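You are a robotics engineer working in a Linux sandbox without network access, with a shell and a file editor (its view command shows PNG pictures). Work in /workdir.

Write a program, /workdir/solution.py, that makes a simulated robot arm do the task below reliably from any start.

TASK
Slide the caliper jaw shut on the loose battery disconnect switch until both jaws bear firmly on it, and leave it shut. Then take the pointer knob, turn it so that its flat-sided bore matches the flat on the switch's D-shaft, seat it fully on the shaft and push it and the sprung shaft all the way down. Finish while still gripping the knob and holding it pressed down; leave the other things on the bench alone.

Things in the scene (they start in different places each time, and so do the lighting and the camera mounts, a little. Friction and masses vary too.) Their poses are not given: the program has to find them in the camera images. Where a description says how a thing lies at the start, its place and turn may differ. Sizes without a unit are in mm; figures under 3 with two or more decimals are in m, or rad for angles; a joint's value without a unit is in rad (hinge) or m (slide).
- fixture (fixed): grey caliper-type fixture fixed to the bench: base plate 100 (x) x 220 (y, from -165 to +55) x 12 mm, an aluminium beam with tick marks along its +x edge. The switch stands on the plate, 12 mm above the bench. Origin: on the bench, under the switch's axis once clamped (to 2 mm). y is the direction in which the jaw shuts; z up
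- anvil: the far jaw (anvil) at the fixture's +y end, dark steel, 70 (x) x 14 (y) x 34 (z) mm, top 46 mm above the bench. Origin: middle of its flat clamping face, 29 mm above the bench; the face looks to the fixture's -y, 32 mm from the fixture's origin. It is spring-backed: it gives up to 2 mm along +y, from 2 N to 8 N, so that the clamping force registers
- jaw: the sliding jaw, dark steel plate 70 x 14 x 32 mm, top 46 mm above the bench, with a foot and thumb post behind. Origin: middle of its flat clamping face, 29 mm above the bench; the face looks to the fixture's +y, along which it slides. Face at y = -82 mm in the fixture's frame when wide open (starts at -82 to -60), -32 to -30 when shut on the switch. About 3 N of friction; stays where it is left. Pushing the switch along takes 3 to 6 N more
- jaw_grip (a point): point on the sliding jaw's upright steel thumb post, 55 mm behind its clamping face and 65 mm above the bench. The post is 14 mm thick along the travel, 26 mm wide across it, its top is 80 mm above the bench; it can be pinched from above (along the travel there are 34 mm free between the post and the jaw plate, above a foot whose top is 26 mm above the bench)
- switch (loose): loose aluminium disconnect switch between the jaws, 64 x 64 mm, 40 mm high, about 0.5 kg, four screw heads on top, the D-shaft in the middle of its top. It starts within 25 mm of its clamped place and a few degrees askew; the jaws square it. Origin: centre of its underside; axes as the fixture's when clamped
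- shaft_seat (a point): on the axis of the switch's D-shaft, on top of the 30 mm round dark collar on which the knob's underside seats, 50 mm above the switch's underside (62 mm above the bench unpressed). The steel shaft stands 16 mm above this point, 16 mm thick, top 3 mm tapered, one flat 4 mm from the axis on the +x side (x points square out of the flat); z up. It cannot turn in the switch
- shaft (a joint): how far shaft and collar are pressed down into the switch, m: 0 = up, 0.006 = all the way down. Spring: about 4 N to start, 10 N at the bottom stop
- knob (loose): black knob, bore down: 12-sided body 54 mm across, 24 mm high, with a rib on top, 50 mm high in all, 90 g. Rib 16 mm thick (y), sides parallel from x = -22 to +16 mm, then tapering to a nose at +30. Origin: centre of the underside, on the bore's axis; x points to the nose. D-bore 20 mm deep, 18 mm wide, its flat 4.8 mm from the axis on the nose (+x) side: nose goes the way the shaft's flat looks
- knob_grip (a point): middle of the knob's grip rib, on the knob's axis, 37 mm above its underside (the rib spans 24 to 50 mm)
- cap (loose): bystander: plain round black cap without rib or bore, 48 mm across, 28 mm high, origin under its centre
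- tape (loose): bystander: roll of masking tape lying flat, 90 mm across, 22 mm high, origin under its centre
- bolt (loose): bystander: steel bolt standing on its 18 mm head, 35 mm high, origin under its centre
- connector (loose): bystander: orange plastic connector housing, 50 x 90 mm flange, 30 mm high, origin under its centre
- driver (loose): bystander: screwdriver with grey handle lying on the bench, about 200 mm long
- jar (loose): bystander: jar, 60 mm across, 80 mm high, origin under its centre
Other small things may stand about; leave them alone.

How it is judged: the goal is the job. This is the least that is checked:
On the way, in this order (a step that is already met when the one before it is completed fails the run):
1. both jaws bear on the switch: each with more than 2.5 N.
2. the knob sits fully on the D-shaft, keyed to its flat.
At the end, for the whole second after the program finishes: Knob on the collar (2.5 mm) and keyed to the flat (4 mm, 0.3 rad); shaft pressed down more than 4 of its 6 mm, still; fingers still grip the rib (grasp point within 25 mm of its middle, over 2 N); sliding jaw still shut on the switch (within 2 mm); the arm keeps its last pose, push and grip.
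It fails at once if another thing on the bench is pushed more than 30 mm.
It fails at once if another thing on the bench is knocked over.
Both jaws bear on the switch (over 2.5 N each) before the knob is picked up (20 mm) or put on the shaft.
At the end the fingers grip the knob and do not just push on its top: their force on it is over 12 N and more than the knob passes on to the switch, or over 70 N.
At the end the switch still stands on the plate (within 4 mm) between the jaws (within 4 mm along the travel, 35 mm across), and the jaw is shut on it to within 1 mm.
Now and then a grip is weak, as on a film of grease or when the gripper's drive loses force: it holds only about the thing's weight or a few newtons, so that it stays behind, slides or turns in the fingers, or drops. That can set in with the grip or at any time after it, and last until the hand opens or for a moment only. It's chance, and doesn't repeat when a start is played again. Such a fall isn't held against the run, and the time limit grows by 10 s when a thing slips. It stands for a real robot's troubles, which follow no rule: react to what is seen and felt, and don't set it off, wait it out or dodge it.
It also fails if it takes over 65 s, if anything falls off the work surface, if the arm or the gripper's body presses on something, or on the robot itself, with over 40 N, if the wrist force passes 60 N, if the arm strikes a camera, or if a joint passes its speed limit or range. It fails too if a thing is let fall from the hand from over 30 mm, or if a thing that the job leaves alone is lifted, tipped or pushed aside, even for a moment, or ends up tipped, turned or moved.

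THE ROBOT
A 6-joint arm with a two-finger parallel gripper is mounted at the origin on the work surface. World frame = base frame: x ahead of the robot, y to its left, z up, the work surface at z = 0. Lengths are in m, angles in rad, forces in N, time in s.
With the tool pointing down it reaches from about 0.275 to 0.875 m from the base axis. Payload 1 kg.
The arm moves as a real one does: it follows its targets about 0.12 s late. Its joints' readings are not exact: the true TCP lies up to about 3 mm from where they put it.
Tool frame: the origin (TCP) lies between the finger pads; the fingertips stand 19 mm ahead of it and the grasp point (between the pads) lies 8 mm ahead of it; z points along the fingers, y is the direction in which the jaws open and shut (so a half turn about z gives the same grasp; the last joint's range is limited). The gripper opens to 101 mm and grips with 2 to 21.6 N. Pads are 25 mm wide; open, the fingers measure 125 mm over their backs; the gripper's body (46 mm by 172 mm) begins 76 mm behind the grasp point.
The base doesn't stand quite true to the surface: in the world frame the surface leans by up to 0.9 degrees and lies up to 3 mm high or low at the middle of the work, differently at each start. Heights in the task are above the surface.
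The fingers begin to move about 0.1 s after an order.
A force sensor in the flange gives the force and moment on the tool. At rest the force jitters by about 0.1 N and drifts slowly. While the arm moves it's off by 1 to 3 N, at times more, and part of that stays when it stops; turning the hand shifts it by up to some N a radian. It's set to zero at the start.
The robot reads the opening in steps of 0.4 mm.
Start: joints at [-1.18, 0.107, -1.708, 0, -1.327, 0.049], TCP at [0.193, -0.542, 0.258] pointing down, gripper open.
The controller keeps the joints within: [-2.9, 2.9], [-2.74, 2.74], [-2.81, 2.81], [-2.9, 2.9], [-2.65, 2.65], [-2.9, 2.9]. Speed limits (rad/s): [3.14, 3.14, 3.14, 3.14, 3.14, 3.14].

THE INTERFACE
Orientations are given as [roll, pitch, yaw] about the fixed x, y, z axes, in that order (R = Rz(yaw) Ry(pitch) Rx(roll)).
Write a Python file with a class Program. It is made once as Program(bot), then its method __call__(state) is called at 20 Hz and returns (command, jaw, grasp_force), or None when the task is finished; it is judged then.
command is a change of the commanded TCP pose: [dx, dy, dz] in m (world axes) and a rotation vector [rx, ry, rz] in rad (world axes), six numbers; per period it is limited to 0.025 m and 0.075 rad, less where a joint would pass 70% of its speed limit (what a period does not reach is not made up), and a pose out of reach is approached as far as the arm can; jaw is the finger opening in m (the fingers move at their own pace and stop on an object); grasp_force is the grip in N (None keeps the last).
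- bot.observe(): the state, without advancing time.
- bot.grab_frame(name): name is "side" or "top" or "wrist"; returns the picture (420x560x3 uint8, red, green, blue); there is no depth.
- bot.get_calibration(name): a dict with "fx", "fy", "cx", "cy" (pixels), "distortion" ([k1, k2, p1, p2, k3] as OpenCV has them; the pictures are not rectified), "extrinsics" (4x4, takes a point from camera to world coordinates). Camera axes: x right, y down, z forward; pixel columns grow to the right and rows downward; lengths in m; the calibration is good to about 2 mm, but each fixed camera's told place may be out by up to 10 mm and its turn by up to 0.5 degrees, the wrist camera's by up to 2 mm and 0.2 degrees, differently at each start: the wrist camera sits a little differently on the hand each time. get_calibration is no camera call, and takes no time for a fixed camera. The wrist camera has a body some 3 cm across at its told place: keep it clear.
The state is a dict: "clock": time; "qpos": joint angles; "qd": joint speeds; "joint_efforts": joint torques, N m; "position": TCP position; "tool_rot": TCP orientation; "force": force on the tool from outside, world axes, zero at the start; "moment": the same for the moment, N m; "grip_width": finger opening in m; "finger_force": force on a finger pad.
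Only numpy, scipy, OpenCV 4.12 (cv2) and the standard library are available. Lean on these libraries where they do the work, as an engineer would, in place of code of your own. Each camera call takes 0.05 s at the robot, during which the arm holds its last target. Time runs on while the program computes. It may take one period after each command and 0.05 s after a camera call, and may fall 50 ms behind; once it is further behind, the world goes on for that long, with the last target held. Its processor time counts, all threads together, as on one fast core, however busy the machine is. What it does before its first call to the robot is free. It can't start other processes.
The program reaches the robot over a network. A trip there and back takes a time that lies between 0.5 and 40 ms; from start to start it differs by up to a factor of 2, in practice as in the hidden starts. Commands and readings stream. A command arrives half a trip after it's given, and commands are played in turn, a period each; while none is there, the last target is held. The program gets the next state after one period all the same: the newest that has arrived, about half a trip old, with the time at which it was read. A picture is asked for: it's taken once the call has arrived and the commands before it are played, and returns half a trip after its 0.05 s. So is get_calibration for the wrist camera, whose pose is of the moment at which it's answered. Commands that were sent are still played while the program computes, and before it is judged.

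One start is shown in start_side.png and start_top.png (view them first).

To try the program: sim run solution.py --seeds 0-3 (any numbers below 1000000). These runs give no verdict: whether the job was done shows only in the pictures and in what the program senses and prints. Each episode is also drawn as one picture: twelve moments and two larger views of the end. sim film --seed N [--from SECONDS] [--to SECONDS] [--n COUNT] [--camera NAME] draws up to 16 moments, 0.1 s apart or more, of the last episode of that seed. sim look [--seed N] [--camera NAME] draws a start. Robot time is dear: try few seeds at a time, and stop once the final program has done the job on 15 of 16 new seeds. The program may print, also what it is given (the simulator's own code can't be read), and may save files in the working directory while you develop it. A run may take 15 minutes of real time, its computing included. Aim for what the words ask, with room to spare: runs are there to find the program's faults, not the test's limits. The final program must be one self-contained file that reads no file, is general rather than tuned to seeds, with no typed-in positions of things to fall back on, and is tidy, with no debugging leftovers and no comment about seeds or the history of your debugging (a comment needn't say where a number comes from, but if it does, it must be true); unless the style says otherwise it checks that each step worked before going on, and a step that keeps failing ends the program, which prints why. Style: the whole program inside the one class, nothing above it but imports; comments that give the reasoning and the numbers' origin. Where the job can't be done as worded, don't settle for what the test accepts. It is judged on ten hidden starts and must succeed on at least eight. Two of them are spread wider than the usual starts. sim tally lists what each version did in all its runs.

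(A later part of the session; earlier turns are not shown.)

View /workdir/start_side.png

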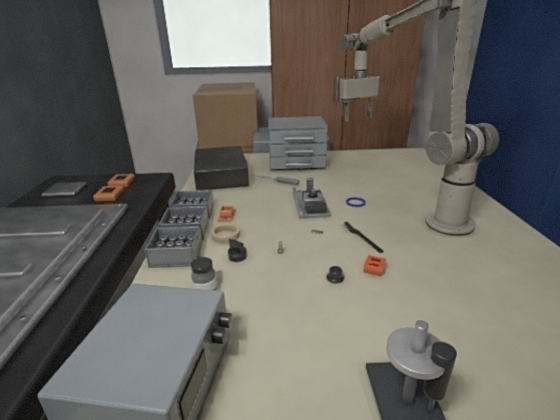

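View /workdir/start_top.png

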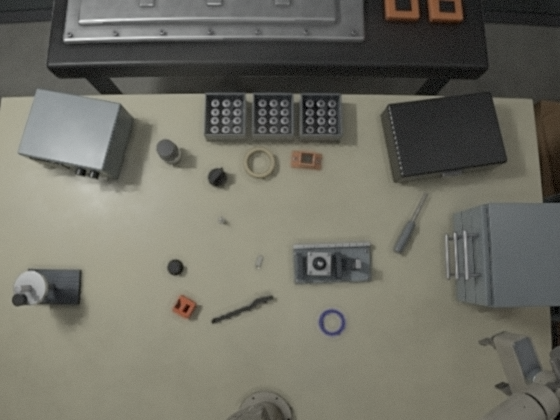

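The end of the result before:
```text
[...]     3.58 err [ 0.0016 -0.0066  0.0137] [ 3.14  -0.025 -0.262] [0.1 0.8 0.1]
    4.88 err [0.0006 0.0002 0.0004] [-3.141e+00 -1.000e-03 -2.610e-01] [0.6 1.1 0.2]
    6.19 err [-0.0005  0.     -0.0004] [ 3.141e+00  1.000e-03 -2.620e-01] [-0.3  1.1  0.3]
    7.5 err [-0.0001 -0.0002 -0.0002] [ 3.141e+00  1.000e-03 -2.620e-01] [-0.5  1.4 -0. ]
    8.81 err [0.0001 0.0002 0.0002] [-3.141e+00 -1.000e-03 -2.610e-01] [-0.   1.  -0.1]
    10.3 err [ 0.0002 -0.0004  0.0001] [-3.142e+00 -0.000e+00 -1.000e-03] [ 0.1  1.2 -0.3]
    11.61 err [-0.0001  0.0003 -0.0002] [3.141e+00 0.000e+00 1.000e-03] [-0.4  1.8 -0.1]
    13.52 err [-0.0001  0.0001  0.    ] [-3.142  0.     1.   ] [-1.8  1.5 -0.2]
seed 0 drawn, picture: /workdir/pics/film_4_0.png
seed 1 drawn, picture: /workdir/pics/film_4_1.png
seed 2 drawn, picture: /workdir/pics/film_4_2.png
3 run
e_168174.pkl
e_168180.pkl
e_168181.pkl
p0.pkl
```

```bash
cd /workdir; python3 -c "
import pickle,glob,cv2,numpy as np
np.set_printoptions(precision=4,suppress=True,linewidth=200)
for j,f in enumerate(sorted(glob.glob('d/e_*'))):
    log,sh=pickle.load(open(f,'rb'))
    im=[s[1][...,::-1] for s in sh if s[0] in('fix','knob')]+[sh[7][1][...,::-1]]
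    cv2.imwrite(f'm{j}.png',np.vstack([np.hstack(im[i:i+3]) for i in (0,3,6)]))
    if j==0:
        for st,c in log[:110]: print(round(st['clock'],2),st['position'],st['tool_rot'],c[:3],st['force'])
    from scipy.spatial.transform import Rotation as R
    for s in sh[2:4]:
        T=np.eye(4);T[:3,:3]=R.from_euler('xyz',s[3]['tool_rot']).as_matrix();T[:3,3]=s[3]['position']
        print(np.linalg.inv(T)@s[2]['extrinsics'],s[2]['fx'],s[2]['distortion'])
"
```

View /workdir/m0.png

View /workdir/m1.png

```text
0.0 [ 0.191  -0.5358  0.2444] [-3.1402  0.0236 -1.2297] [0. 0. 0.] [0. 0. 0.]
0.54 [ 0.191  -0.5355  0.2438] [-3.1401  0.0249 -1.2297] [0. 0. 0.] [-0.2385  0.0106 -0.7047]
0.59 [ 0.1911 -0.5357  0.2442] [-3.1401  0.024  -1.2296] [0. 0. 0.] [-0.3816  0.3959 -0.8084]
0.64 [ 0.1911 -0.5359  0.2446] [-3.1402  0.0232 -1.2296] [0. 0. 0.] [-0.0639  0.0193  0.028 ]
0.69 [ 0.1911 -0.5358  0.2444] [-3.1402  0.0237 -1.2296] [0. 0. 0.] [-0.3631  0.0961 -0.2451]
0.74 [ 0.191  -0.5355  0.2439] [-3.1401  0.0247 -1.2296] [ 0.0004  0.0009 -0.0001] [ 0.0047  0.3062 -0.8253]
0.79 [ 0.191  -0.5355  0.244 ] [-3.1401  0.0246 -1.2296] [ 0.0012  0.0027 -0.0003] [ 0.0819  0.486  -0.6847]
0.84 [ 0.1911 -0.5358  0.2444] [-3.1402  0.0236 -1.2296] [ 0.0019  0.0046 -0.0006] [ 0.1069  0.0985 -0.2851]
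0.89 [ 0.1911 -0.5358  0.2447] [-3.1405  0.0228 -1.2291] [ 0.0027  0.0063 -0.0008] [ 0.1024 -0.3375 -0.4776]
0.94 [ 0.1915 -0.5349  0.2453] [-3.1412  0.0211 -1.2264] [ 0.0034  0.0081 -0.001 ] [-0.5769 -1.1864 -0.9646]
0.99 [ 0.193  -0.5328  0.247 ] [-3.1413  0.0172 -1.2203] [ 0.0041  0.0097 -0.0012] [-0.3729 -0.291  -0.9122]
1.04 [ 0.1956 -0.5291  0.2492] [-3.1411  0.0117 -1.2107] [ 0.0048  0.0113 -0.0014] [-0.6872 -0.4867  0.1406]
1.09 [ 0.1989 -0.5234  0.2509] [-3.141   0.0069 -1.1979] [ 0.0054  0.0129 -0.0016] [-0.7587 -0.8279  0.0541]
1.14 [ 0.2027 -0.5156  0.2514] [-3.1409  0.0039 -1.182 ] [ 0.006   0.0143 -0.0018] [-0.5824 -0.4923  0.0435]
1.19 [ 0.207  -0.5058  0.2508] [-3.1407  0.0024 -1.163 ] [ 0.0066  0.0156 -0.002 ] [-0.6514 -0.8275 -0.1424]
1.24 [ 0.2119 -0.4942  0.2495] [-3.1407  0.002  -1.1412] [ 0.0071  0.0168 -0.0021] [-1.6296 -0.1242 -0.3169]
1.29 [ 0.2173 -0.4811  0.248 ] [-3.1406  0.0014 -1.1164] [ 0.0076  0.0179 -0.0022] [-1.954  -1.1976 -0.3938]
1.34 [ 0.2235 -0.4667  0.2465] [-3.1404  0.0002 -1.0891] [ 0.008   0.0189 -0.0024] [-1.5226 -0.3716 -1.3665]
1.39 [ 0.2303 -0.451   0.245 ] [-3.1401 -0.0012 -1.0593] [ 0.0083  0.0197 -0.0025] [-1.5473  0.1605 -0.7199]
1.44 [ 0.2375 -0.4341  0.2432] [-3.1399 -0.0025 -1.0272] [ 0.0086  0.0204 -0.0026] [-1.3283 -1.441  -0.4569]
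1.49 [ 0.2452 -0.4161  0.2412] [-3.1396 -0.0038 -0.9932] [ 0.0088  0.0209 -0.0026] [-1.2583  0.0158 -0.1604]
1.54 [ 0.2532 -0.3972  0.239 ] [-3.1394 -0.0051 -0.9568] [ 0.009   0.0213 -0.0027] [-2.1014  0.2538 -0.5223]
1.59 [ 0.2616 -0.3775  0.2368] [-3.1392 -0.0065 -0.9194] [ 0.0091  0.0215 -0.0027] [-2.4564  0.4399  0.1702]
1.64 [ 0.2702 -0.3571  0.2344] [-3.139  -0.008  -0.8808] [ 0.0091  0.0216 -0.0027] [-1.5449 -0.3542  1.1747]
1.69 [ 0.2791 -0.3362  0.232 ] [-3.1389 -0.0095 -0.8411] [ 0.0091  0.0215 -0.0027] [-2.547  -0.7935 -0.9618]
1.74 [ 0.2881 -0.315   0.2294] [-3.1387 -0.011  -0.8008] [ 0.009   0.0213 -0.0027] [-2.1734  0.0132 -0.1242]
1.79 [ 0.2972 -0.2936  0.2268] [-3.1385 -0.0125 -0.7601] [ 0.0088  0.0209 -0.0026] [-3.6909  0.1144 -1.026 ]
1.84 [ 0.3062 -0.272   0.2242] [-3.1381 -0.0139 -0.7192] [ 0.0086  0.0204 -0.0026] [-2.9884 -0.4199 -0.6307]
1.89 [ 0.3153 -0.2506  0.2215] [-3.1379 -0.0153 -0.6785] [ 0.0083  0.0197 -0.0025] [-2.0558 -0.1685 -0.0779]
1.94 [ 0.3241 -0.2295  0.2189] [-3.138  -0.0166 -0.6381] [ 0.008   0.0189 -0.0024] [-2.2535 -0.4092 -0.7746]
1.99 [ 0.3328 -0.2088  0.2163] [-3.1381 -0.0178 -0.5985] [ 0.0076  0.0179 -0.0022] [-3.4269 -0.0489 -0.3574]
2.04 [ 0.3412 -0.1887  0.2138] [-3.1381 -0.0189 -0.5599] [ 0.0071  0.0168 -0.0021] [-2.9141 -0.2966 -0.7515]
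2.09 [ 0.3493 -0.1692  0.2113] [-3.1383 -0.0199 -0.5226] [ 0.0066  0.0156 -0.002 ] [-3.8544 -0.4106 -0.768 ]
2.14 [ 0.3571 -0.1506  0.209 ] [-3.1385 -0.0208 -0.487 ] [ 0.006   0.0143 -0.0018] [-4.6301  0.1715 -0.3342]
2.19 [ 0.3643 -0.1329  0.2068] [-3.1386 -0.0219 -0.4532] [ 0.0054  0.0129 -0.0016] [-4.8013 -0.7392 -0.7254]
2.24 [ 0.3712 -0.1163  0.205 ] [-3.1388 -0.0229 -0.4215] [ 0.0048  0.0113 -0.0014] [-4.1351 -1.191  -0.0878]
2.29 [ 0.3777 -0.101   0.203 ] [-3.139  -0.0241 -0.3921] [ 0.0041  0.0097 -0.0012] [-3.819  -0.3673  0.0026]
2.34 [ 0.3827 -0.0868  0.2005] [-3.1396 -0.0226 -0.3654] [ 0.0034  0.0081 -0.001 ] [-4.2458 -0.1909 -0.6767]
2.39 [ 0.3874 -0.0741  0.1983] [-3.14   -0.0218 -0.3415] [ 0.0027  0.0063 -0.0008] [-4.9747 -1.3213 -1.2985]
2.44 [ 0.3919 -0.0631  0.1968] [-3.1404 -0.022  -0.3204] [ 0.0019  0.0046 -0.0006] [-4.7856 -0.2975 -1.2709]
2.49 [ 0.396  -0.0536  0.1957] [-3.1405 -0.0227 -0.3023] [ 0.0012  0.0027 -0.0003] [-5.3621 -1.2305 -1.1159]
2.54 [ 0.3993 -0.0458  0.1947] [-3.1407 -0.0231 -0.2875] [ 0.0004  0.0009 -0.0001] [-5.7361 -1.116  -0.4461]
2.59 [ 0.4017 -0.0397  0.1939] [-3.1409 -0.023  -0.276 ] [0. 0. 0.] [-5.25   -0.9536 -0.6641]
2.64 [ 0.4034 -0.0355  0.1933] [-3.1414 -0.0228 -0.2679] [0. 0. 0.] [-4.8838 -0.9725 -0.8064]
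2.69 [ 0.4049 -0.0333  0.1931] [ 3.1412 -0.0234 -0.2634] [0. 0. 0.] [-5.2662 -1.2132 -0.7742]
2.74 [ 0.4059 -0.0325  0.1932] [ 3.1406 -0.0239 -0.2617] [0. 0. 0.] [-5.2711 -1.4517 -1.0322]
2.79 [ 0.4065 -0.0323  0.1934] [ 3.1403 -0.0243 -0.2612] [0. 0. 0.] [-5.2847 -1.3167 -0.6888]
2.84 [ 0.4069 -0.0323  0.1935] [ 3.1402 -0.0246 -0.2614] [0. 0. 0.] [-5.2147 -1.7344 -0.6382]
2.89 [ 0.4071 -0.0324  0.1935] [ 3.1401 -0.0246 -0.2615] [0. 0. 0.] [-5.4321 -2.0441 -0.5648]
2.94 [ 0.4073 -0.0324  0.1935] [ 3.1402 -0.0245 -0.2615] [0. 0. 0.] [-4.9865 -1.473  -0.5745]
2.99 [ 0.4074 -0.0324  0.1935] [ 3.1401 -0.0246 -0.2616] [0. 0. 0.] [-5.3987 -1.6054 -0.7165]
3.04 [ 0.4075 -0.0324  0.1936] [ 3.1401 -0.0246 -0.2616] [0. 0. 0.] [-5.3455 -1.4366 -0.6142]
3.09 [ 0.4076 -0.0324  0.1936] [ 3.1401 -0.0245 -0.2616] [0. 0. 0.] [-5.0844 -1.235  -0.6285]
3.14 [ 0.4077 -0.0324  0.1936] [ 3.14   -0.0245 -0.2616] [0. 0. 0.] [-5.0056 -1.6228 -0.6658]
3.19 [ 0.4077 -0.0324  0.1936] [ 3.14   -0.0245 -0.2616] [0. 0. 0.] [-5.0179 -1.7468 -0.8681]
3.24 [ 0.4078 -0.0324  0.1936] [ 3.14   -0.0245 -0.2616] [0. 0. 0.] [-5.2769 -1.4956 -0.711 ]
3.29 [ 0.4078 -0.0324  0.1936] [ 3.14   -0.0245 -0.2616] [-0.0006 -0.001  -0.0016] [-5.3065 -1.5203 -0.7171]
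3.45 [ 0.4078 -0.0324  0.1936] [ 3.14   -0.0246 -0.2616] [-0.0017 -0.0028 -0.0045] [-5.1736 -1.566  -0.7038]
3.5 [ 0.4079 -0.0324  0.1936] [ 3.1401 -0.0247 -0.2615] [-0.0027 -0.0043 -0.007 ] [-5.2296 -1.2933 -0.5811]
3.55 [ 0.4083 -0.0325  0.1934] [ 3.1409 -0.0262 -0.2604] [-0.0034 -0.0055 -0.0089] [-5.3185 -1.0053 -0.3505]
3.6 [ 0.4089 -0.0342  0.1922] [ 3.1414 -0.0296 -0.2592] [-0.0037 -0.0061 -0.0098] [-5.117  -0.6805  0.044 ]
3.65 [ 0.4077 -0.0374  0.1881] [ 3.1416 -0.0296 -0.2589] [-0.0037 -0.0061 -0.0098] [-4.8233 -0.5735  0.8113]
3.7 [ 0.4046 -0.0417  0.1805] [-3.1416 -0.0253 -0.259 ] [-0.0034 -0.0055 -0.0089] [-4.4631 -0.9836  0.8907]
3.75 [ 0.4    -0.0471  0.1705] [ 3.1409 -0.0183 -0.2596] [-0.0027 -0.0043 -0.007 ] [-4.8078 -0.9155 -0.4259]
3.8 [ 0.3953 -0.0529  0.1599] [ 3.1403 -0.0114 -0.2604] [-0.0017 -0.0028 -0.0045] [-4.7724 -1.6042  0.0173]
3.85 [ 0.391  -0.0586  0.15  ] [ 3.14   -0.0057 -0.2611] [-0.0006 -0.001  -0.0016] [-4.7644 -1.6092 -0.2621]
3.9 [ 0.3874 -0.0637  0.1416] [ 3.1398 -0.0012 -0.2619] [0. 0. 0.] [-4.978  -2.011  -1.4265]
3.95 [ 0.3845 -0.0676  0.135 ] [ 3.1398  0.0026 -0.2626] [0. 0. 0.] [-5.2947 -1.5021 -1.2145]
4.0 [ 0.3827 -0.0699  0.1309] [ 3.14    0.0049 -0.263 ] [0. 0. 0.] [-6.0085 -1.0936 -1.0921]
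4.05 [ 0.3825 -0.0709  0.1296] [ 3.1406  0.0043 -0.2628] [0. 0. 0.] [-5.3833 -1.0796 -0.8712]
4.1 [ 0.3835 -0.0714  0.1301] [ 3.1413  0.0009 -0.2622] [0. 0. 0.] [-5.1131 -1.371  -0.3587]
4.15 [ 0.3844 -0.0716  0.1307] [ 3.1415 -0.0019 -0.2616] [0. 0. 0.] [-4.9284 -1.0506  0.1553]
4.2 [ 0.384  -0.0715  0.1303] [-3.1416 -0.0008 -0.2613] [0. 0. 0.] [-4.85   -1.1368  0.0898]
4.25 [ 0.3833 -0.0714  0.1297] [-3.1416  0.0011 -0.2614] [0. 0. 0.] [-4.9637 -1.3334 -0.4066]
4.3 [ 0.3836 -0.0714  0.1299] [-3.1415  0.0003 -0.2613] [0. 0. 0.] [-4.813  -1.3629 -0.4709]
4.35 [ 0.3844 -0.0715  0.1305] [-3.1414 -0.0017 -0.2611] [0. 0. 0.] [-4.9746 -1.6786 -0.4637]
4.4 [ 0.3842 -0.0715  0.1304] [-3.1414 -0.0013 -0.2612] [0. 0. 0.] [-5.4327 -1.333  -0.4495]
4.45 [ 0.3836 -0.0714  0.1298] [-3.1415  0.0003 -0.2613] [0. 0. 0.] [-5.1447 -1.1472 -0.948 ]
4.5 [ 0.3837 -0.0714  0.1299] [-3.1415  0.0001 -0.2613] [0. 0. 0.] [-4.9597 -1.4387 -0.5721]
4.55 [ 0.3842 -0.0715  0.1304] [-3.1414 -0.0014 -0.2612] [0. 0. 0.] [-4.7543 -1.1567 -0.1424]
4.6 [ 0.3842 -0.0715  0.1304] [-3.1414 -0.0014 -0.2612] [ 0.0008  0.0021 -0.0001] [-4.7613 -1.2226 -0.2345]
4.76 [ 0.3842 -0.0715  0.1304] [-3.1414 -0.0013 -0.2612] [ 0.0023  0.006  -0.0004] [-5.0249 -1.5276 -0.5609]
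4.81 [ 0.3842 -0.0715  0.1304] [-3.1415 -0.0012 -0.2612] [ 0.0036  0.0093 -0.0006] [-5.2465 -1.8411 -0.41  ]
4.86 [ 0.3839 -0.0706  0.1299] [ 3.1408  0.0001 -0.2627] [ 0.0045  0.0117 -0.0008] [-5.5056 -2.8735 -0.6897]
4.91 [ 0.3849 -0.0671  0.1295] [ 3.1407  0.0008 -0.2638] [ 0.005   0.013  -0.0008] [-5.3228 -2.9009 -0.4862]
4.96 [ 0.3877 -0.0606  0.1292] [ 3.1409  0.0002 -0.2641] [ 0.005   0.013  -0.0008] [-5.7169 -2.7461 -0.2627]
5.01 [ 0.3915 -0.0514  0.1288] [ 3.1411 -0.0003 -0.2641] [ 0.0045  0.0117 -0.0008] [-4.9507 -2.9271 -0.3412]
5.06 [ 0.3961 -0.0401  0.1282] [ 3.1415 -0.0004 -0.2636] [ 0.0036  0.0093 -0.0006] [-5.2213 -2.7425 -0.8982]
5.11 [ 0.4009 -0.0277  0.1273] [-3.1413 -0.0001 -0.2629] [ 0.0023  0.006  -0.0004] [-6.0922 -1.9289 -0.9077]
5.16 [ 0.4056 -0.0155  0.1265] [-3.1408  0.0002 -0.262 ] [ 0.0008  0.0021 -0.0001] [-6.2559 -1.9179 -1.4947]
5.21 [ 0.4097 -0.0046  0.1258] [-3.1404  0.0004 -0.261 ] [0. 0. 0.] [-4.7763 -1.5485 -0.8004]
5.26 [0.4129 0.004  0.1252] [-3.1401  0.0005 -0.26  ] [0. 0. 0.] [-4.5849 -1.2157 -0.0728]
5.31 [0.4148 0.0093 0.1248] [-3.1402  0.0009 -0.2595] [0. 0. 0.] [-4.3003 -0.8836 -1.1894]
5.36 [0.4154 0.0115 0.1245] [-3.141   0.0017 -0.26  ] [0. 0. 0.] [-5.1361 -1.0216 -0.0381]
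5.41 [0.4155 0.0123 0.1244] [-3.1415  0.0022 -0.2608] [0. 0. 0.] [-5.2672 -1.25   -0.4026]
5.46 [0.4155 0.0125 0.1243] [ 3.1414  0.0021 -0.2615] [0. 0. 0.] [-5.3478 -2.0393 -0.3217]
5.51 [0.4156 0.0124 0.1244] [ 3.1413  0.0019 -0.2621] [0. 0. 0.] [-5.2385 -1.9223 -0.1913]
5.56 [0.4157 0.0124 0.1245] [ 3.1414  0.0016 -0.2624] [0. 0. 0.] [-5.0333 -1.8523 -0.1995]
5.61 [0.4158 0.0125 0.1245] [ 3.1414  0.0015 -0.2625] [0. 0. 0.] [-5.0879 -1.6537 -0.193 ]
5.66 [0.4158 0.0124 0.1245] [ 3.1414  0.0015 -0.2625] [0. 0. 0.] [-4.9783 -1.8163 -0.4535]
5.71 [0.4158 0.0125 0.1246] [ 3.1414  0.0015 -0.2626] [0. 0. 0.] [-5.0847 -1.8897 -0.3393]
5.76 [0.4158 0.0125 0.1246] [ 3.1414  0.0014 -0.2626] [0. 0. 0.] [-5.105  -1.8408 -0.4601]
5.81 [0.4159 0.0124 0.1246] [ 3.1414  0.0013 -0.2626] [0. 0. 0.] [-5.0963 -1.3648 -0.5727]
5.86 [0.4159 0.0125 0.1247] [ 3.1414  0.0013 -0.2625] [0. 0. 0.] [-5.1366 -1.5052 -0.4148]
5.91 [0.4159 0.0124 0.1247] [ 3.1414  0.0012 -0.2625] [ 0.0008 -0.0007  0.0004] [-5.2439 -1.5559 -0.5182]
6.07 [0.416  0.0125 0.1247] [ 3.1415  0.0012 -0.2624] [ 0.0024 -0.0021  0.0011] [-5.1301 -1.6317 -0.2491]
6.12 [0.416  0.0125 0.1247] [ 3.1415  0.0013 -0.2624] [ 0.0038 -0.0033  0.0017] [-5.2643 -1.6219 -0.6714]
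6.17 [0.4162 0.0125 0.1248] [-3.1415  0.0016 -0.2616] [ 0.0047 -0.0041  0.0021] [-5.7626 -1.2033 -0.395 ]
6.22 [0.4174 0.0115 0.1253] [-3.1416  0.0023 -0.2608] [ 0.0053 -0.0046  0.0024] [-5.7866 -1.6014 -0.5905]
6.27 [0.42   0.0092 0.1263] [ 3.1413  0.0025 -0.2605] [ 0.0053 -0.0046  0.0024] [-6.3606 -1.2738 -0.9688]
[[ 0.0006 -0.9672 -0.254   0.0668]
 [ 1.      0.0005  0.0003 -0.0246]
 [-0.0002 -0.254   0.9672 -0.1295]
 [ 0.      0.      0.      1.    ]] 367.9805269266195 [-0.0447  0.      0.      0.      0.    ]
[[ 0.0005 -0.9668 -0.2555  0.0664]
 [ 1.      0.0004  0.0004 -0.0245]
 [-0.0003 -0.2555  0.9668 -0.1289]
 [ 0.      0.      0.      1.    ]] 367.9805269266195 [-0.0447  0.      0.      0.      0.    ]
[[ 0.0008 -0.9672 -0.2541  0.0667]
 [ 1.      0.0007  0.0004 -0.0247]
 [-0.0002 -0.2541  0.9672 -0.1295]
 [ 0.      0.      0.      1.    ]] 367.9805269266195 [-0.0447  0.      0.      0.      0.    ]
[[ 0.0005 -0.9669 -0.2551  0.0665]
 [ 1.      0.0004  0.0004 -0.0245]
 [-0.0003 -0.2551  0.9669 -0.129 ]
 [ 0.      0.      0.      1.    ]] 367.9805269266195 [-0.0447  0.      0.      0.      0.    ]
[[ 0.0007 -0.9672 -0.2541  0.0668]
 [ 1.      0.0006  0.0004 -0.0246]
 [-0.0002 -0.2541  0.9672 -0.1295]
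 [ 0.      0.      0.      1.    ]] 367.9805269266195 [-0.0447  0.      0.      0.      0.    ]
[[ 0.0005 -0.9669 -0.2551  0.0665]
 [ 1.      0.0006 -0.0002 -0.0247]
 [ 0.0003 -0.2551  0.9669 -0.129 ]
 [ 0.      0.      0.      1.    ]] 367.9805269266195 [-0.0447  0.      0.      0.      0.    ]
```

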